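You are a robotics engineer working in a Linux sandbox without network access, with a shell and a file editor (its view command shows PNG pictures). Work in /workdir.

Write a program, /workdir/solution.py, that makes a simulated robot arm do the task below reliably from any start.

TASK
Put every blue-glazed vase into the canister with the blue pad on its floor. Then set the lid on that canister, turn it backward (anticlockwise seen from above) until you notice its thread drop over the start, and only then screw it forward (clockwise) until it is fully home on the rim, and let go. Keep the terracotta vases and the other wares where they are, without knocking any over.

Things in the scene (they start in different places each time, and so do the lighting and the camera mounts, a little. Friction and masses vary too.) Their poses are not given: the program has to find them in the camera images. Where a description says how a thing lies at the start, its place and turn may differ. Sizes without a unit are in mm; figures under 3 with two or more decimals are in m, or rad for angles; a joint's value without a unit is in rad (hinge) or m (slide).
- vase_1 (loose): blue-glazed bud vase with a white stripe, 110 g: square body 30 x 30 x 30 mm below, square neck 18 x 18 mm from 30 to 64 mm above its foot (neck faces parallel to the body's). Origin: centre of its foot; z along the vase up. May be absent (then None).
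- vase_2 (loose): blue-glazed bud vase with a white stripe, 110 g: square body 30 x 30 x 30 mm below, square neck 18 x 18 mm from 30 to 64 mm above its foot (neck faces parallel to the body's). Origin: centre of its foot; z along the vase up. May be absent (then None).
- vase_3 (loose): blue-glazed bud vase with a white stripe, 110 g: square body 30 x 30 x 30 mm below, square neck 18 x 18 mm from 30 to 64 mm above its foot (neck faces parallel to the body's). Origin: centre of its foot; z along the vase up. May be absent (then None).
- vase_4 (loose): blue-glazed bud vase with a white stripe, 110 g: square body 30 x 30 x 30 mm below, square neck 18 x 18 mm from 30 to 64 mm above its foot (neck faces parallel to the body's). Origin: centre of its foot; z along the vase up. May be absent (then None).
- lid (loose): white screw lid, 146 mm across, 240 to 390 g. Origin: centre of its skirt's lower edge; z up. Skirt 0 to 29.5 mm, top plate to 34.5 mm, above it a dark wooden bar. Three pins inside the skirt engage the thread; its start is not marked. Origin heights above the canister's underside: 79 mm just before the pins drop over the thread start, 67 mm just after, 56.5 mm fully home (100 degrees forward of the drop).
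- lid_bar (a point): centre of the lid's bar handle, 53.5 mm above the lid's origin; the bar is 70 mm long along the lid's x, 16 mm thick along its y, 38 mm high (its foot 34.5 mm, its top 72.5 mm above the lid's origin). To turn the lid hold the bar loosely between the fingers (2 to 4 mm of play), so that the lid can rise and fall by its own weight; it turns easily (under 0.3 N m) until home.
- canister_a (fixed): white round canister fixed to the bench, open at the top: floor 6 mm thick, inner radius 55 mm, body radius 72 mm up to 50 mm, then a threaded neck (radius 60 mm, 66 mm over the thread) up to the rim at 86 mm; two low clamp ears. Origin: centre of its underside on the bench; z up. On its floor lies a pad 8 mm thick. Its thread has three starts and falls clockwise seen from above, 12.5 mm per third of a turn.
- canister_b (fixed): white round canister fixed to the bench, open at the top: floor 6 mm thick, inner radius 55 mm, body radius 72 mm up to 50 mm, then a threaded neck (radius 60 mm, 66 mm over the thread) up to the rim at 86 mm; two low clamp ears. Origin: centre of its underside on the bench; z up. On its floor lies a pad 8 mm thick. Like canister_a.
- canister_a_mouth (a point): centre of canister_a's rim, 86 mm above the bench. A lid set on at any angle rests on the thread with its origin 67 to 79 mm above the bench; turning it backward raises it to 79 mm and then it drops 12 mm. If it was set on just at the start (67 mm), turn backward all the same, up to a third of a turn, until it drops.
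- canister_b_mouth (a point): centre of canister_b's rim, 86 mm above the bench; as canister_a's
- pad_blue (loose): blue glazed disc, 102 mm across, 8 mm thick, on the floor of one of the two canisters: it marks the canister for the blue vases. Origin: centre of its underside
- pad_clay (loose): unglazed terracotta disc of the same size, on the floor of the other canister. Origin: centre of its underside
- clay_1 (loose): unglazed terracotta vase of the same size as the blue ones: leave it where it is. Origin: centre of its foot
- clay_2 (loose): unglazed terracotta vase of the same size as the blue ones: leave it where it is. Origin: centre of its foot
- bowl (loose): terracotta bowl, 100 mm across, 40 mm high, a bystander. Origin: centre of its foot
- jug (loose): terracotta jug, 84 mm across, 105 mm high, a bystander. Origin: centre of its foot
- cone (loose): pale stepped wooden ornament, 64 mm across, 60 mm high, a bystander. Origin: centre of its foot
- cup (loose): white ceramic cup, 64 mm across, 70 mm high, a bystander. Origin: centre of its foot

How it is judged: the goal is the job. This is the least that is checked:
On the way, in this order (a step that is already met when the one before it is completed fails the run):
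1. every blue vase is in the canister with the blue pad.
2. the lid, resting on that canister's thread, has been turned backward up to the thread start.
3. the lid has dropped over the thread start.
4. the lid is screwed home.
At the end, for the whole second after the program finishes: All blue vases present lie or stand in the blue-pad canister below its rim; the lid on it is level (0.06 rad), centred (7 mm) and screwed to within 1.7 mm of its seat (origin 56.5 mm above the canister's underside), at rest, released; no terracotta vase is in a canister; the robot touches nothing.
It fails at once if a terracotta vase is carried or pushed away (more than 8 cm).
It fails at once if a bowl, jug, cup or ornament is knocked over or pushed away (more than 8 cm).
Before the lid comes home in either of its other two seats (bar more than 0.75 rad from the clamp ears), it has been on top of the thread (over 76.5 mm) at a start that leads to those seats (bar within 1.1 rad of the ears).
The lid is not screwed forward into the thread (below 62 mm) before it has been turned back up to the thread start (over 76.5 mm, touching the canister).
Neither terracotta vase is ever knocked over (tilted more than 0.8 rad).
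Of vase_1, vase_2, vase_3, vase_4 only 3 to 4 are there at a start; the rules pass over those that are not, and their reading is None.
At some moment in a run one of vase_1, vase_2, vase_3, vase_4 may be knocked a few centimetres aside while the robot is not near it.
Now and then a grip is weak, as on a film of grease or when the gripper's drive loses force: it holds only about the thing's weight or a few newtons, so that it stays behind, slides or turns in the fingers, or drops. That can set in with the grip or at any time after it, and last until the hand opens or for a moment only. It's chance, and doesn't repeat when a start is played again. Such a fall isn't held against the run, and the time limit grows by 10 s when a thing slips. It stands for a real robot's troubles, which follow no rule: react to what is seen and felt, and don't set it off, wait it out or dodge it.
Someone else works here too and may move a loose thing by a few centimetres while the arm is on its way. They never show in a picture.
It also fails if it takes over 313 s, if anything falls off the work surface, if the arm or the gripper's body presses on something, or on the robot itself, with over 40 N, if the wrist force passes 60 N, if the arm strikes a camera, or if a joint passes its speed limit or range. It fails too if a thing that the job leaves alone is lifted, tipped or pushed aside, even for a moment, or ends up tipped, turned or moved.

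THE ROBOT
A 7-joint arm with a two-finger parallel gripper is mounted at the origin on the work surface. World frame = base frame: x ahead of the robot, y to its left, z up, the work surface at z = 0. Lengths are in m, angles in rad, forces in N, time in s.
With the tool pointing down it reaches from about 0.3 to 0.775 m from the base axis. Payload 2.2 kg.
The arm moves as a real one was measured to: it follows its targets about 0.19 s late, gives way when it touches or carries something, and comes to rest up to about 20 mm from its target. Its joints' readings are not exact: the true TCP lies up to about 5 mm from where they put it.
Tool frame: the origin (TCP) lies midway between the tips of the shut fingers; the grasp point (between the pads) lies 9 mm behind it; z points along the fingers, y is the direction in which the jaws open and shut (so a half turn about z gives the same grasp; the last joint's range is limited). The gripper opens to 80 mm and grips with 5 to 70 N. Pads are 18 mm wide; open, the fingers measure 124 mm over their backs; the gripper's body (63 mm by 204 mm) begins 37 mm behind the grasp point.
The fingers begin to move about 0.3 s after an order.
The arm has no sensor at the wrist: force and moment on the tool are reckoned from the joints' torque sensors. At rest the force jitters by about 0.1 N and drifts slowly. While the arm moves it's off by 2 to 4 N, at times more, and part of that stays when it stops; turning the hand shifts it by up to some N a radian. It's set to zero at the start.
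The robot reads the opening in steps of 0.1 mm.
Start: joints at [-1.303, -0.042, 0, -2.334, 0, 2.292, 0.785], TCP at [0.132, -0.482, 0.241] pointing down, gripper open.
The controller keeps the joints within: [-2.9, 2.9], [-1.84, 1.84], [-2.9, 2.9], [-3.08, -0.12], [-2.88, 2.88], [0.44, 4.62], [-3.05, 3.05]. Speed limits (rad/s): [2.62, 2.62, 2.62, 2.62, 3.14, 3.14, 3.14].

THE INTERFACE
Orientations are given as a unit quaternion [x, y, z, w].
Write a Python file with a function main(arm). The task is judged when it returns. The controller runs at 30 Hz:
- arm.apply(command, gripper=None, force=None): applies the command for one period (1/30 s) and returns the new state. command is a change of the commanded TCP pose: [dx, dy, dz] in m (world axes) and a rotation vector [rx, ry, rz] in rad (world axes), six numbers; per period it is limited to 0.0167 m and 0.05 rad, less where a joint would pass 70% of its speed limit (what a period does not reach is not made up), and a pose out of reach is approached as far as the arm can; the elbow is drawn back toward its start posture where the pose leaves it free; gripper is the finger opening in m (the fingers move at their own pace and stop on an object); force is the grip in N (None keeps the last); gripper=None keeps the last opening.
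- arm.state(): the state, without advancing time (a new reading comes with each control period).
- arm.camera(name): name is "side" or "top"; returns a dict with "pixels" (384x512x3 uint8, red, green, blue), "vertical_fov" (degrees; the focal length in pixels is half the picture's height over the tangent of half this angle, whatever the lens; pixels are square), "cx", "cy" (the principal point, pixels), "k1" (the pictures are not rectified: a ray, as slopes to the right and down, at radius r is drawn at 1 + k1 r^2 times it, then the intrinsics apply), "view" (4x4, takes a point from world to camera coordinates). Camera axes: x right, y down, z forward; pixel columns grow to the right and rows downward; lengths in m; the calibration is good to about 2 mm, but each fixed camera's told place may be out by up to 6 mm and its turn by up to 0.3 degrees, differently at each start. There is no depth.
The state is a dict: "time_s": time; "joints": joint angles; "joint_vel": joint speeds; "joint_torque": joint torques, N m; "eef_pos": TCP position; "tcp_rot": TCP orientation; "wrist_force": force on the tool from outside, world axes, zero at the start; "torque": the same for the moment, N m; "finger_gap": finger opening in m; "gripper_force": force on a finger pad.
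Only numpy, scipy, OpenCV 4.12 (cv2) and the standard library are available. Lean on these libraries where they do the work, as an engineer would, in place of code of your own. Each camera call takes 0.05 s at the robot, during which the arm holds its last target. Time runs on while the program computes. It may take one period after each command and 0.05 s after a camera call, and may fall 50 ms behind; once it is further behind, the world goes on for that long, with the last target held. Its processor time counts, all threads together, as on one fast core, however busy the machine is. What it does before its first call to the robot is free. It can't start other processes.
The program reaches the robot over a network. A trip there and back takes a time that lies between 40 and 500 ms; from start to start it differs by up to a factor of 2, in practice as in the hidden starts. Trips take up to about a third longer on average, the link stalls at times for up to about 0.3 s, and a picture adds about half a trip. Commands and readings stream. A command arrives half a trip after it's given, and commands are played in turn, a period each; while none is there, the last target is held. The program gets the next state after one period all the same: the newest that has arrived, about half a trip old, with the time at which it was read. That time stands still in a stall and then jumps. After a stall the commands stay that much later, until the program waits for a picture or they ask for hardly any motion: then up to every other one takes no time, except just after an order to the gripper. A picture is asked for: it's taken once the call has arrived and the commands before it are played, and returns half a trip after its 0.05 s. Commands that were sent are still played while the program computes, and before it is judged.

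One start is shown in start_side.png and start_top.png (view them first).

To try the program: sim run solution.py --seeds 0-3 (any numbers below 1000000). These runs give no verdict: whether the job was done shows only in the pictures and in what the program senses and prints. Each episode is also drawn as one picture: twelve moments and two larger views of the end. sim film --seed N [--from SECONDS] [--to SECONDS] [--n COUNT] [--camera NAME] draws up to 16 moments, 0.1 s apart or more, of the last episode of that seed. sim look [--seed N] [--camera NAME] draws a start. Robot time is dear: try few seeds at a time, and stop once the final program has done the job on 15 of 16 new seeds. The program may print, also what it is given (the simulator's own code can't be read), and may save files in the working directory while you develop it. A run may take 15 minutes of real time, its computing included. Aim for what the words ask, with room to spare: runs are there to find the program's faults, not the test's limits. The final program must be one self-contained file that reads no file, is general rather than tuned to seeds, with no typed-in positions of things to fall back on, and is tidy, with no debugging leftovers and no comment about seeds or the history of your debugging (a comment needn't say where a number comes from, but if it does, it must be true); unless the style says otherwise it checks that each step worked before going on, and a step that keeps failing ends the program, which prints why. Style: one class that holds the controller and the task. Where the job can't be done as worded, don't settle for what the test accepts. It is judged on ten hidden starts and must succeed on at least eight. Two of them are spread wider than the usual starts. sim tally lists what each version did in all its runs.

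```bash
cd /workdir; ls -la; sim --help; nproc; python3 -c "import sys; print(sys.version)"
```

View /workdir/start_side.png

View /workdir/start_top.png

```text
total 576
drwxr-xr-x  3 agent agent   4096 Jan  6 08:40 .
drwxr-xr-x 23 root  root    4096 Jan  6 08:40 ..
drwxr-xr-x  2 agent agent   4096 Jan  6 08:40 pics
-rw-r--r--  1 agent agent 309943 Jan  1  1970 start_side.png
-rw-r--r--  1 agent agent 265049 Jan  1  1970 start_top.png
usage: sim [-h] {run,look,film,tally} ...

positional arguments:
  {run,look,film,tally}

options:
  -h, --help            show this help message and exit
4
3.13.15 (main, Aug  5 2026, 12:25:43) [GCC 15.3.0]
```

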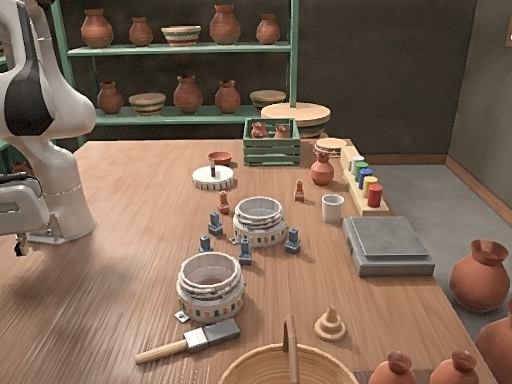

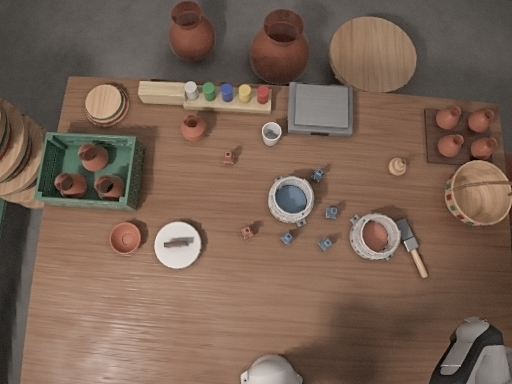

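```bash
cd /workdir; sim run --help; sim look --help; sim film --help; sim tally; ls pics; python3 -c "
import cv2
for n in ['side','top']:
    im=cv2.imread(f'start_{n}.png'); print(im.shape)
    c = im[130:350,150:400] if n=='side' else im[110:300,130:430]
    cv2.imwrite(f'/tmp/z_{n}.png',cv2.resize(c,None,fx=5,fy=5,interpolation=cv2.INTER_CUBIC))
"; pip list 2>/dev/null
```

View /tmp/z_side.png

View /tmp/z_top.png

```text
usage: sim run [-h] [--seeds SEEDS] [--film] program

positional arguments:
  program

options:
  -h, --help     show this help message and exit
  --seeds SEEDS
  --film
usage: sim look [-h] [--seed SEED] [--camera CAMERA]

options:
  -h, --help       show this help message and exit
  --seed SEED
  --camera CAMERA
usage: sim film [-h] [--seed SEED] [--from START] [--to STOP] [--n N]
                [--camera CAMERA]

options:
  -h, --help       show this help message and exit
  --seed SEED
  --from START
  --to STOP
  --n N
  --camera CAMERA
no runs yet
(384, 512, 3)
(384, 512, 3)
```

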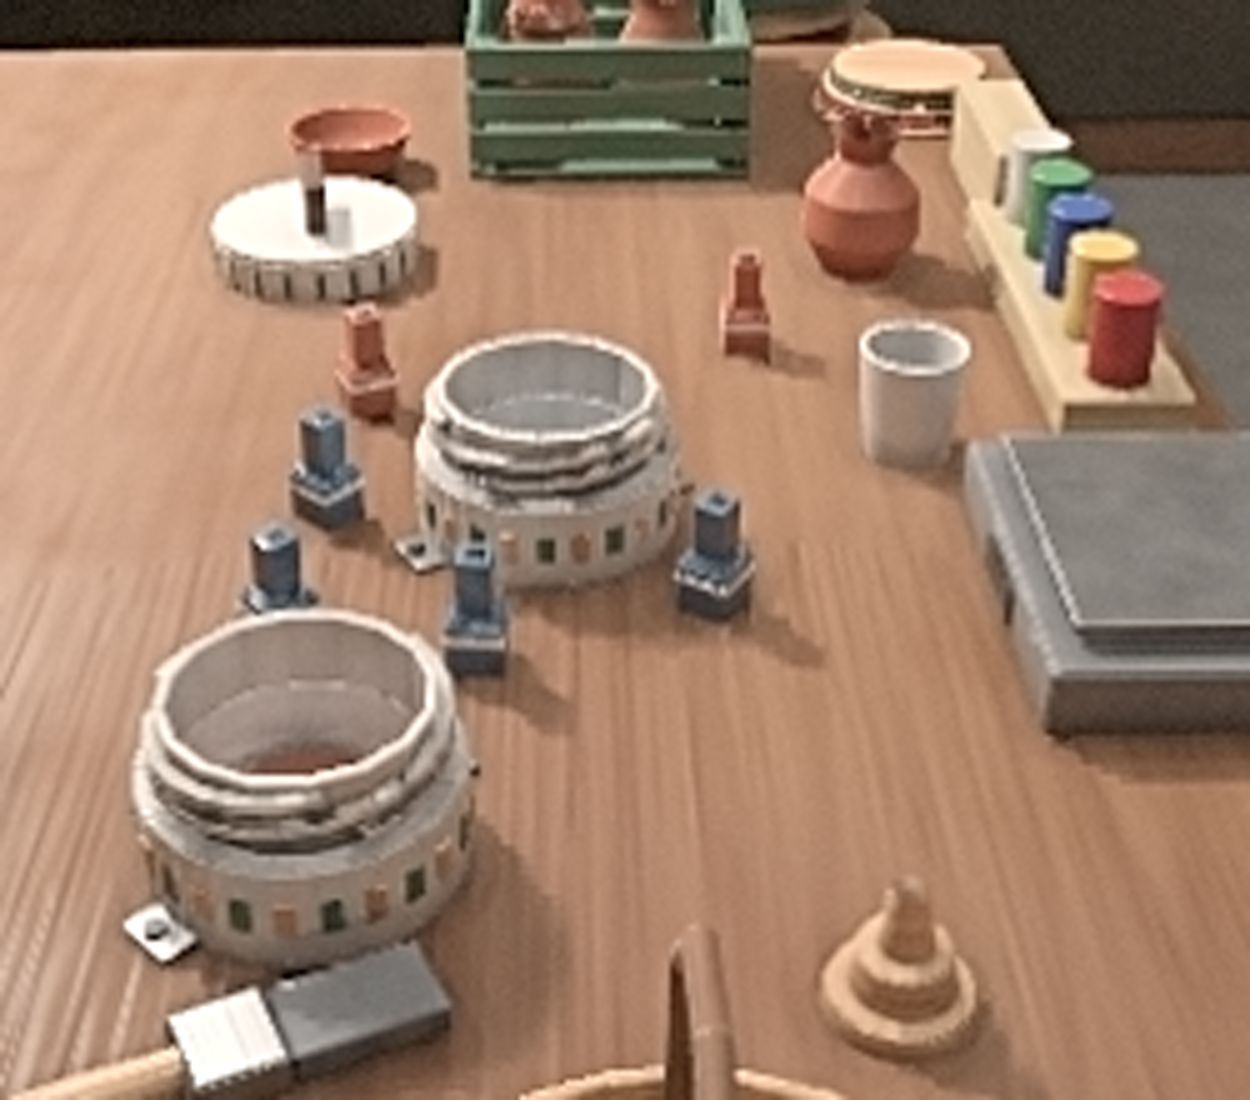

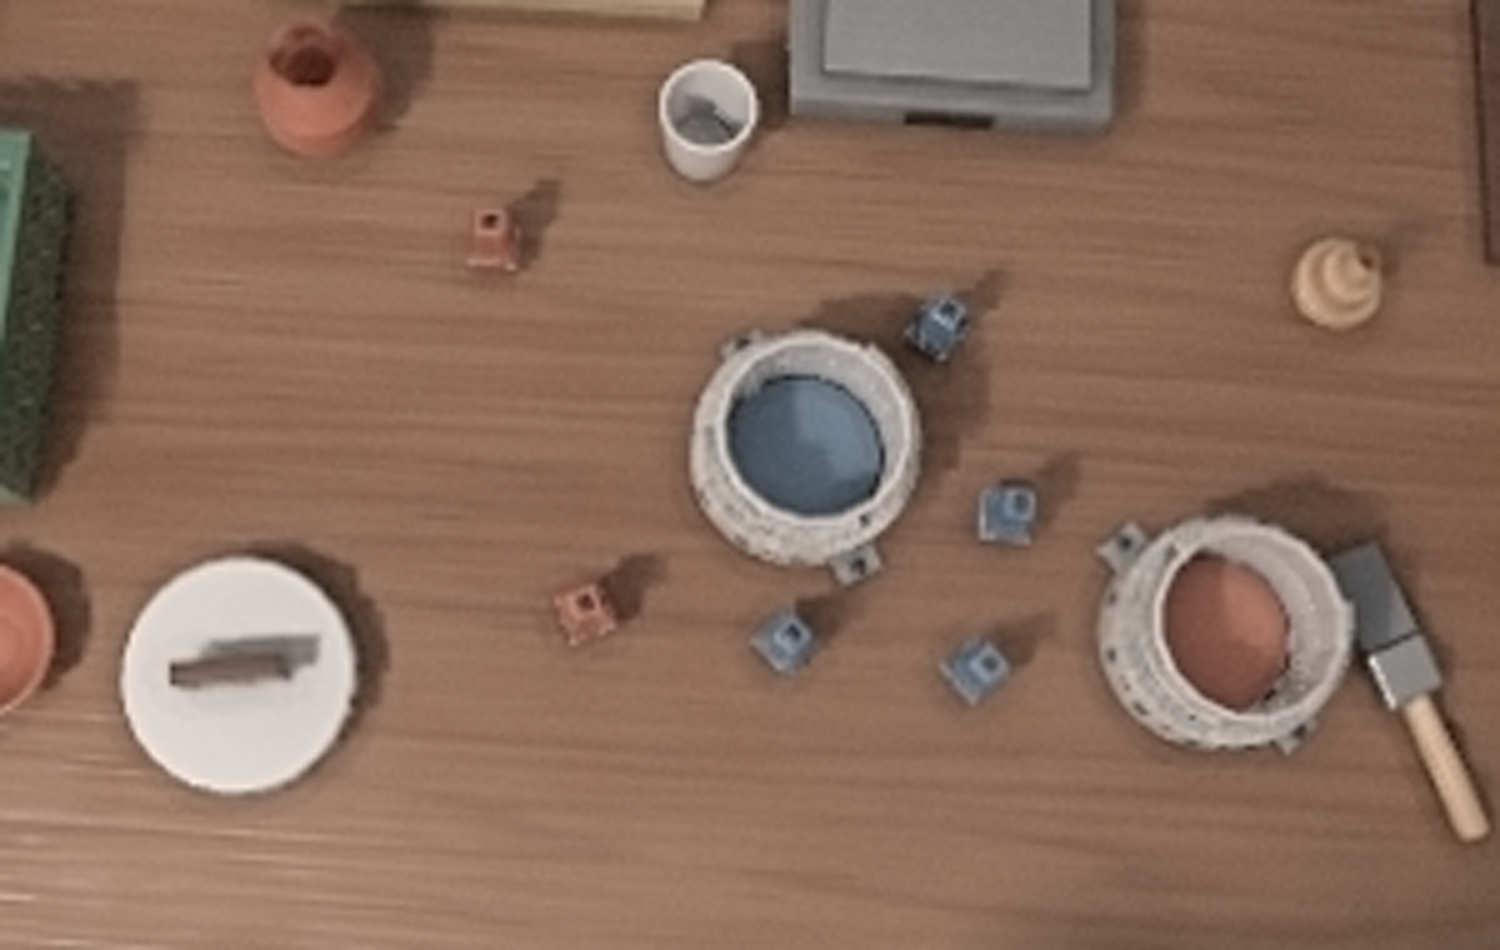

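```bash
mkdir -p /workdir/dev /workdir/data; cd /workdir; cat > dev/cap.py <<'E'
import numpy as np, pickle, time, os
def main(arm):
    s=arm.state(); out={'s':s}
    t=[]
    for k in range(2):
        for n in ('top','side'):
            out[n,k]=arm.camera(n); t.append(arm.state()['time_s'])
    print(s, t)
    for n in ('top','side'):
        c=out[n,0]; V=np.array(c['view']); print(n,{k:v for k,v in c.items() if k not in('pixels','view')}, -V[:3,:3].T@V[:3,3], V[2,:3])
    pickle.dump(out,open('data/cap_%d.pkl'%time.time_ns(),'wb'))
E
time sim run dev/cap.py --seeds 0-1; ls data pics
```

```text
seed 0: ran (1.92 s)
  peaks (forces smoothed over 0.04 s; joint_speed as a share of its limit): {'wrist_N': 0.04, 'joint_speed': 0.0}
  printed:
    {'time_s': 0.0, 'joints': array([-1.30310736e+00, -3.60608993e-02,  1.13757491e-04, -2.33367236e+00,
           -3.20845459e-05,  2.29253660e+00,  7.85413675e-01]), 'joint_vel': array([-0.00115727, -0.00096669, -0.00082852, -0.00024966,  0.00054668,
            0.00190845,  0.00024589]), 'joint_torque': array([-3.78363917e-02, -2.76904744e+01, -1.83090322e-02,  2.11896453e+01,
            4.65721496e-01,  2.43146155e+00, -7.87485061e-02]), 'eef_pos': array([ 0.13222925, -0.48191007,  0.23861167]), 'tcp_rot': array([ 0.79517587, -0.60637356, -0.00202625, -0.00152744]), 'wrist_force': array([0., 0., 0.]), 'torque': array([-0.00142898, -0.00092432, -0.00214941]), 'gripper_force': 0.0, 'finger_gap': 0.08051799999999999} [0.1083, 0.2417, 0.45, 0.5917]
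    top {'vertical_fov': 54.764324942907024, 'cx': 252.67764925902782, 'cy': 197.26134791967584, 'k1': -0.10337017549196703} [0.32175598 0.07068051 1.19817063] [ 0.19844833 -0.00308264 -0.9801065 ]
    side {'vertical_fov': 52.053063742111554, 'cx': 255.61042741221624, 'cy': 192.18211291324707, 'k1': -0.06746037878950267} [ 0.5479869  -0.96370603  0.56171813] [ 0.00247194  0.90602819 -0.42321012]
seed 1: ran (2.02 s)
  peaks (forces smoothed over 0.04 s; joint_speed as a share of its limit): {'wrist_N': 0.04, 'joint_speed': 0.0}
  printed:
    {'time_s': 0.0, 'joints': array([-1.30309865e+00, -3.60529140e-02,  1.01606036e-04, -2.33368104e+00,
           -2.96231491e-05,  2.29255964e+00,  7.85396453e-01]), 'joint_vel': array([-0.00098671, -0.00053353,  0.00139672,  0.00075934,  0.00069309,
            0.00102313,  0.00058004]), 'joint_torque': array([-3.26199767e-02, -2.76516593e+01,  3.50792583e-04,  2.12358503e+01,
            5.00297478e-01,  2.44636926e+00, -7.93562459e-02]), 'eef_pos': array([ 0.13222808, -0.48191114,  0.23860596]), 'tcp_rot': array([ 0.79517956, -0.60636873, -0.002023  , -0.00152643]), 'wrist_force': array([0., 0., 0.]), 'torque': array([ 0.00212106, -0.00485289,  0.00143578]), 'gripper_force': 0.0, 'finger_gap': 0.08051799999999999} [0.125, 0.3083, 0.5083, 0.675]
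    top {'vertical_fov': 54.764324942907024, 'cx': 252.67764925902782, 'cy': 197.26134791967584, 'k1': -0.10337017549196703} [0.30424996 0.08125306 1.21923003] [ 2.06395091e-01  7.33335586e-04 -9.78468461e-01]
    side {'vertical_fov': 52.053063742111554, 'cx': 255.61042741221624, 'cy': 192.18211291324707, 'k1': -0.06746037878950267} [ 0.5475536  -0.94937712  0.57613647] [ 0.00110303  0.89973462 -0.43643601]
2 run
data:
cap_1799224935023519751.pkl
cap_1799224935100019946.pkl

pics:

real	0m3.104s
user	0m0.025s
sys	0m0.003s
```

```bash
cd /workdir; rm data/*; cat > dev/cap.py <<'E'
import numpy as np, pickle, time, os
def main(arm):
    out={'s':arm.state()}
    for n in ('top','side'):
        out[n]=arm.camera(n)
    f='data/tmp_%d.pkl'%time.time_ns()
    print('FILE',f)
    pickle.dump(out,open(f,'wb'))
E
cat > dev/run.sh <<'E'
#!/bin/bash
# usage: run.sh prog seeds prefix ; renames saved logs by seed
cd /workdir
sim run $1 --seeds $2 $4 | tee /tmp/last_run.txt | grep -v FILE
awk '/^seed /{s=$2; sub(":","",s)} /FILE/{print $2, s}' /tmp/last_run.txt | while read f s; do mv $f data/$3_$s.pkl; done
E
chmod +x dev/run.sh; dev/run.sh dev/cap.py 0-15 cap | tail -4; ls data pics
python3 - <<'E'
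import pickle,cv2,numpy as np
for n,sl in (('top',np.s_[70:330,90:470]),('side',np.s_[110:370,90:470])):
    ims=[pickle.load(open(f'data/cap_{i}.pkl','rb'))[n]['pixels'][sl][...,::-1] for i in range(16)]
    cv2.imwrite(f'/tmp/m_{n}.png',np.vstack([np.hstack(ims[i*4:i*4+4]) for i in range(4)]))
E
```

View /tmp/m_top.png

View /tmp/m_side.png

```text
seed 15: ran (1.55 s)
  peaks (forces smoothed over 0.04 s; joint_speed as a share of its limit): {'wrist_N': 0.04, 'joint_speed': 0.0}
  printed:
16 run
data:
cap_0.pkl
cap_1.pkl
cap_10.pkl
cap_11.pkl
cap_12.pkl
cap_13.pkl
cap_14.pkl
cap_15.pkl
cap_2.pkl
cap_3.pkl
cap_4.pkl
cap_5.pkl
cap_6.pkl
cap_7.pkl
cap_8.pkl
cap_9.pkl

pics:
```

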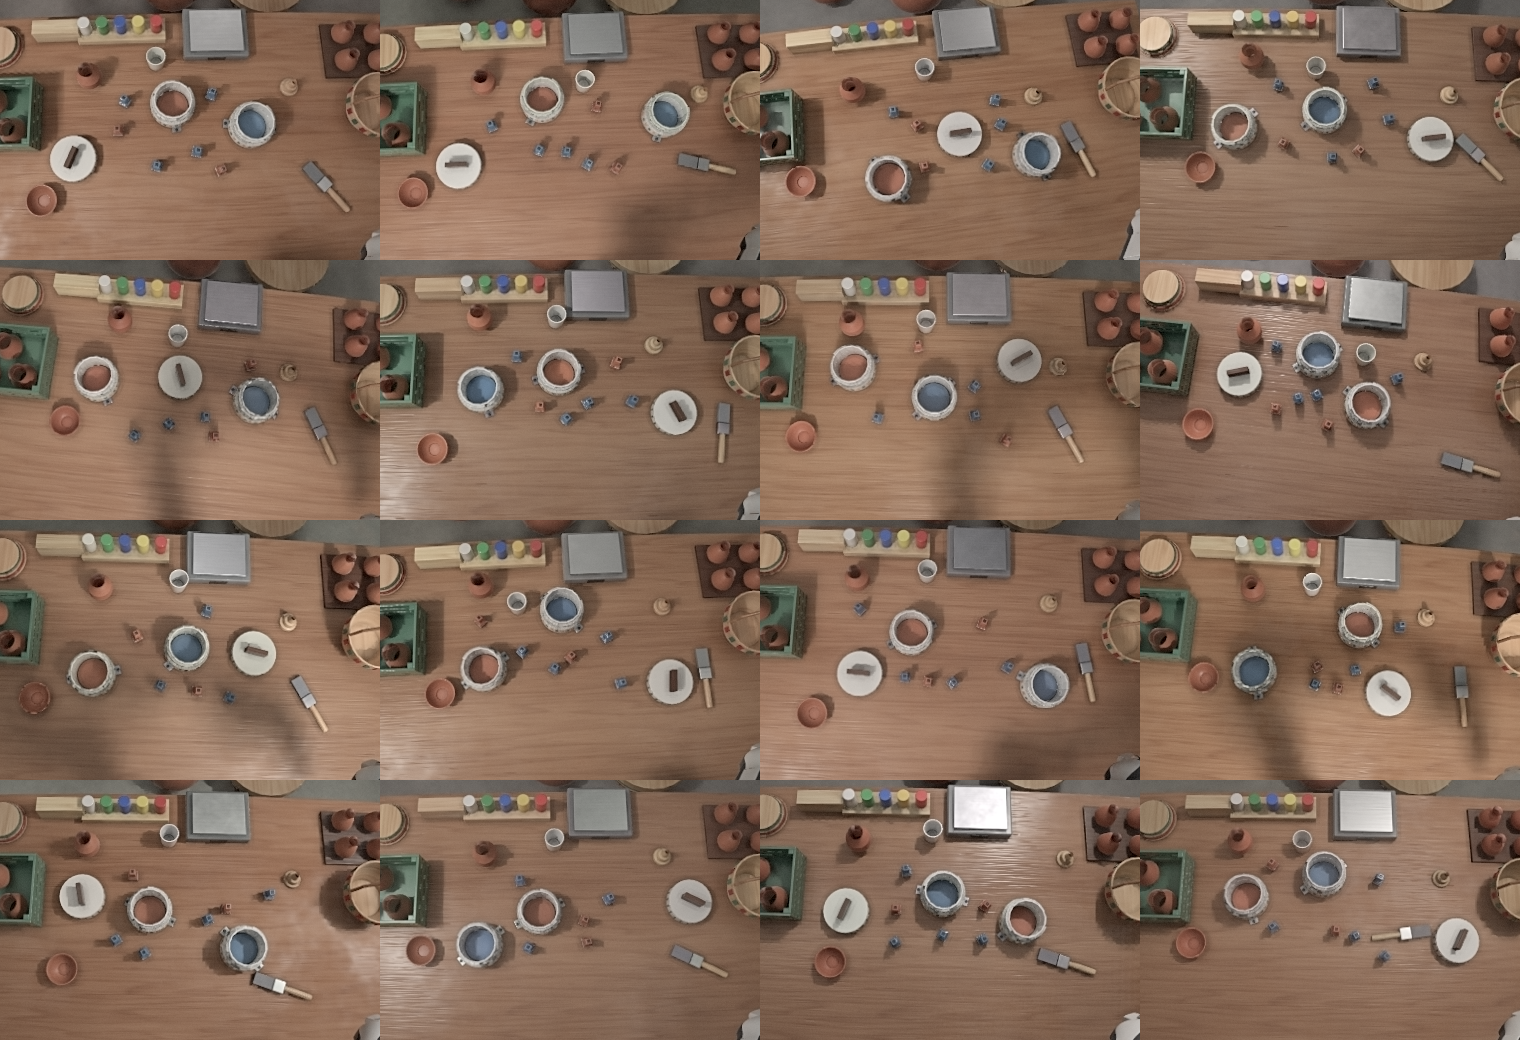

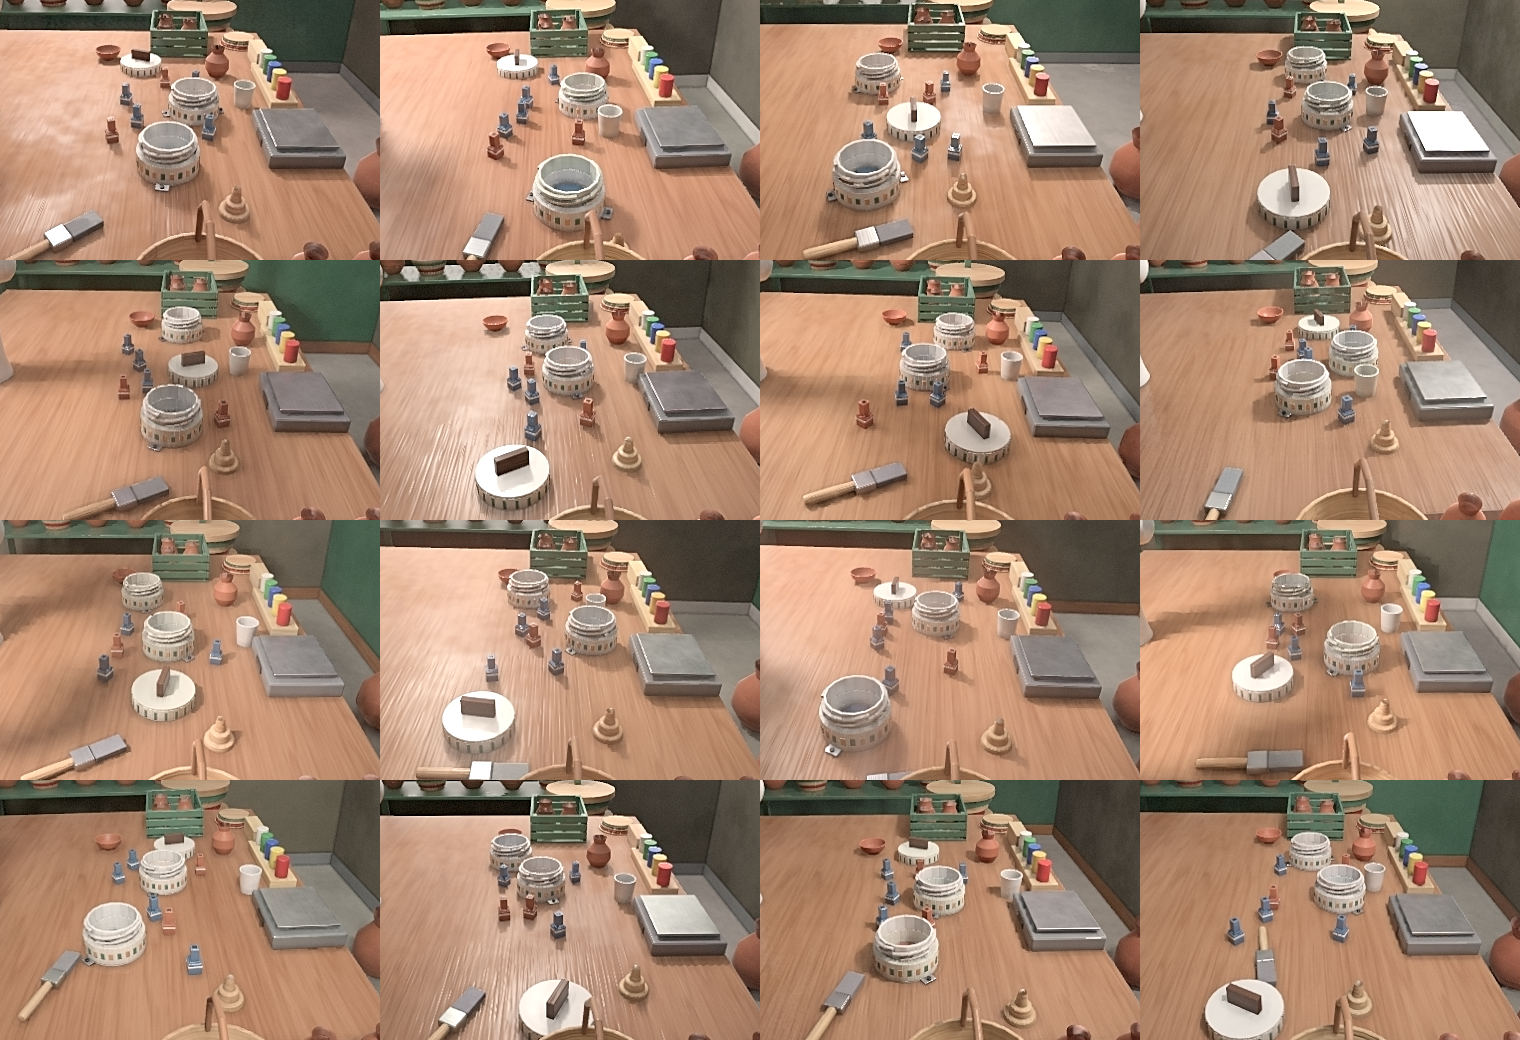

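```bash
cd /workdir; cat > dev/dyn.py <<'E'
import numpy as np, pickle, time
from scipy.spatial.transform import Rotation as R
def main(arm):
    s=arm.state(); P=s['eef_pos'].copy(); Q=R.from_quat(s['tcp_rot']); log=[]; pics=[]
    def step(d,r,g=None):
        nonlocal P,Q
        s=arm.apply(np.r_[d,r],gripper=g); P=P+d; Q=R.from_rotvec(r)*Q
        log.append((s,P.copy(),Q.as_quat()))
    def down(y): return R.from_euler('z',y)*R.from_euler('x',np.pi)
    def go(p,y,T,hold,g=None):
        n=int(T*30); d=np.array(p)-P; r=(down(y)*Q.inv()).as_rotvec()
        u=np.linspace(0,1,n+1); w=np.diff(u*u*(3-2*u))
        for k in w: step(d*k,r*k,g)
        for _ in range(int(hold*30)): step(np.zeros(3),np.zeros(3))
        s=log[-1][0]
        print(np.round(P,4),'err',np.round((s['eef_pos']-P)*1e3,1),'rot',np.round((R.from_quat(s['tcp_rot'])*Q.inv()).as_rotvec(),3),'F',np.round(s['wrist_force'],1),np.round(s['torque'],2),'q7',round(s['joints'][6],2))
    def pic(): pics.append((arm.state(),arm.camera('top'),arm.camera('side')))
    go([.45,-.35,.2],0,2.5,1.5,.03); pic()
    go([.45,-.35,.2],1.57,2,1.5); pic()
    go([.5,0,.2],0,2.5,1.5,0.0); pic()
    for k in range(8): go(P+[.002,0,0],0,.2,.8)
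    for k in range(8): go(P+[0,.002,0],0,.2,.8)
    for k in range(8): go(P+[0,0,-.002],0,.2,.8)
    for k in range(8): go(P+[-.002,0,0],0,.2,.8)
    go([.6,.2,.16],0,2,1.5); pic()
    go([.6,.2,.16],-1.5,2,1.5); pic()
    f='data/tmp_%d.pkl'%time.time_ns(); print('FILE',f); pickle.dump((log,pics),open(f,'wb'))
E
dev/run.sh dev/dyn.py 0 dyn
python3 - <<'E'
import pickle,cv2,numpy as np
log,pics=pickle.load(open('data/dyn_0.pkl','rb'))
cv2.imwrite('/tmp/a.png',np.vstack([np.hstack([p[k]['pixels'][...,::-1] for p in pics[:4]]) for k in (1,2)]))
try: import matplotlib; print('mpl')
except Exception as e: print(e)
E
```

View /tmp/a.png

```text
seed 0: ran (53.48 s)
  peaks (forces smoothed over 0.04 s; joint_speed as a share of its limit): {'wrist_N': 0.85, 'joint_speed': 0.43}; upsets: ['vase_1 knocked at 49.5 s']
  printed:
    [ 0.45 -0.35  0.2 ] err [-4.4  1.8 -1.7] rot [-0.002  0.003 -0.01 ] F [-5.9 -2.6 -1.5] [-0.5   1.07  0.25] q7 0.17
    [ 0.45 -0.35  0.2 ] err [-4.6  1.4 -2.6] rot [-0.004  0.006 -0.008] F [-3.5 -8.8 -1.3] [-1.55  0.58  0.46] q7 -1.41
    [ 0.5 -0.   0.2] err [ 0.1 -2.7 -3.8] rot [-0.004  0.017  0.024] F [-7.2 -2.4 -0.4] [-0.44  1.22  0.32] q7 0.77
    [ 0.502 -0.     0.2  ] err [-1.7 -2.9 -3.8] rot [-0.006  0.016  0.024] F [-7.2 -2.4 -0.4] [-0.41  1.22  0.32] q7 0.77
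    [ 0.504 -0.     0.2  ] err [-3.5 -3.  -3.8] rot [-0.007  0.016  0.024] F [-7.1 -2.3 -0.5] [-0.4   1.23  0.32] q7 0.77
    [ 0.506 -0.     0.2  ] err [-4.8 -3.1 -3.3] rot [-0.008  0.014  0.024] F [-7.2 -2.5 -0.5] [-0.44  1.22  0.32] q7 0.77
    [ 0.508 -0.     0.2  ] err [-5.4 -3.1 -2.1] rot [-0.008  0.011  0.024] F [-7.3 -1.9 -0.7] [-0.33  1.26  0.33] q7 0.77
    [ 0.51 -0.    0.2 ] err [-6.2 -3.1 -0.9] rot [-0.009  0.008  0.024] F [-7.2 -2.5 -0.9] [-0.44  1.21  0.3 ] q7 0.77
    [ 0.512 -0.     0.2  ] err [-6.8 -3.2 -0. ] rot [-0.009  0.006  0.024] F [-7. -2. -1.] [-0.4  1.2  0.3] q7 0.77
    [ 0.514 -0.     0.2  ] err [-6.5 -3.2 -0.2] rot [-0.009  0.005  0.024] F [-6.5 -2.5 -1.1] [-0.49  1.13  0.27] q7 0.77
    [ 0.516 -0.     0.2  ] err [-6.4 -3.2 -0.2] rot [-0.009  0.004  0.024] F [-6.7 -2.4 -0.7] [-0.42  1.13  0.28] q7 0.77
    [0.516 0.002 0.2  ] err [-6.4 -3.3 -0.2] rot [-0.009  0.004  0.025] F [-6.6 -2.2 -0.3] [-0.39  1.15  0.29] q7 0.77
    [0.516 0.004 0.2  ] err [-6.4 -3.3 -0.2] rot [-0.009  0.004  0.026] F [-6.6 -2.  -0.1] [-0.32  1.12  0.28] q7 0.77
    [0.516 0.006 0.2  ] err [-6.4 -3.3 -0.2] rot [-0.009  0.003  0.026] F [-6.3 -2.   0.1] [-0.33  1.1   0.29] q7 0.78
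    [0.516 0.008 0.2  ] err [-6.4 -3.3 -0.2] rot [-0.009  0.003  0.026] F [-6.4 -2.5 -0.7] [-0.41  1.11  0.28] q7 0.78
    [0.516 0.01  0.2  ] err [-6.4 -3.3 -0.2] rot [-0.009  0.003  0.026] F [-6.7 -2.6 -0.7] [-0.42  1.17  0.29] q7 0.79
    [0.516 0.012 0.2  ] err [-6.4 -3.3 -0.2] rot [-0.01   0.003  0.026] F [-7.  -2.5  0.2] [-0.41  1.21  0.3 ] q7 0.79
    [0.516 0.014 0.2  ] err [-6.4 -3.3 -0.2] rot [-0.01   0.003  0.026] F [-7.  -3.1 -0.2] [-0.52  1.19  0.29] q7 0.79
    [0.516 0.016 0.2  ] err [-6.3 -3.3 -0.2] rot [-0.01   0.003  0.026] F [-7.6 -3.1 -0.1] [-0.51  1.31  0.32] q7 0.8
    [0.516 0.016 0.198] err [-6.8 -3.4 -0.1] rot [-0.01   0.007  0.026] F [-7.3 -3.5 -0. ] [-0.57  1.27  0.31] q7 0.8
    [0.516 0.016 0.196] err [-7.2 -3.5  0.1] rot [-0.01   0.01   0.026] F [-7.3 -2.8  0.2] [-0.45  1.24  0.32] q7 0.8
    [0.516 0.016 0.194] err [-7.  -3.4  0.2] rot [-0.01   0.011  0.026] F [-7.3 -3.1  0.8] [-0.47  1.23  0.31] q7 0.8
    [0.516 0.016 0.192] err [-6.7 -3.4  0.3] rot [-0.009  0.011  0.026] F [-6.8 -2.9  0.8] [-0.45  1.15  0.29] q7 0.8
    [0.516 0.016 0.19 ] err [-6.3 -3.4  0.5] rot [-0.009  0.011  0.026] F [-7.5 -2.8  1.6] [-0.39  1.28  0.33] q7 0.8
    [0.516 0.016 0.188] err [-6.  -3.4  0.5] rot [-0.009  0.011  0.026] F [-7.7 -3.1  1.8] [-0.44  1.28  0.34] q7 0.8
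    [0.516 0.016 0.186] err [-5.7 -3.4  0.7] rot [-0.009  0.011  0.026] F [-7.3 -3.1  0.9] [-0.45  1.23  0.31] q7 0.8
    [0.516 0.016 0.184] err [-5.4 -3.3  0.7] rot [-0.009  0.011  0.026] F [-7.5 -3.4  1.7] [-0.46  1.3   0.34] q7 0.8
    [0.514 0.016 0.184] err [-3.4 -3.3  0.7] rot [-0.009  0.011  0.026] F [-7.8 -3.5  1.5] [-0.46  1.28  0.33] q7 0.8
    [0.512 0.016 0.184] err [-1.4 -3.2  0.7] rot [-0.009  0.011  0.026] F [-7.6 -3.4  1.7] [-0.47  1.29  0.33] q7 0.8
    [0.51  0.016 0.184] err [ 0.6 -3.2  0.7] rot [-0.009  0.011  0.026] F [-7.6 -3.1  1.7] [-0.46  1.28  0.32] q7 0.8
    [0.508 0.016 0.184] err [ 1.2 -3.1 -0.4] rot [-0.009  0.014  0.026] F [-7.1 -2.8  1.7] [-0.38  1.21  0.32] q7 0.8
    [0.506 0.016 0.184] err [ 2.  -3.1 -1.6] rot [-0.009  0.016  0.026] F [-7.8 -2.5  1.9] [-0.29  1.3   0.35] q7 0.8
    [0.504 0.016 0.184] err [ 2.9 -3.1 -2.9] rot [-0.009  0.017  0.026] F [-7.4 -2.4  1.6] [-0.33  1.25  0.33] q7 0.8
    [0.502 0.016 0.184] err [ 3.8 -3.1 -4.1] rot [-0.009  0.019  0.026] F [-6.9 -2.5  1.6] [-0.29  1.19  0.32] q7 0.8
    [0.5   0.016 0.184] err [ 4.  -3.  -4.3] rot [-0.009  0.019  0.026] F [-6.9 -2.5  0.9] [-0.37  1.18  0.3 ] q7 0.8
    [0.6  0.2  0.16] err [-2.2 -1.6 -2.5] rot [ 0.01  -0.018  0.019] F [-6.4 -3.2 -0.5] [-0.55  1.18  0.3 ] q7 1.1
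    [0.6  0.2  0.16] err [-3.8 -1.4 -3.2] rot [ 0.    -0.007  0.019] F [ 1.   0.3 -1.3] [ 0.04 -0.16  0.02] q7 2.55
seed 0 drawn, picture: /workdir/pics/film_19_0.png
1 run
No module named 'matplotlib'
```

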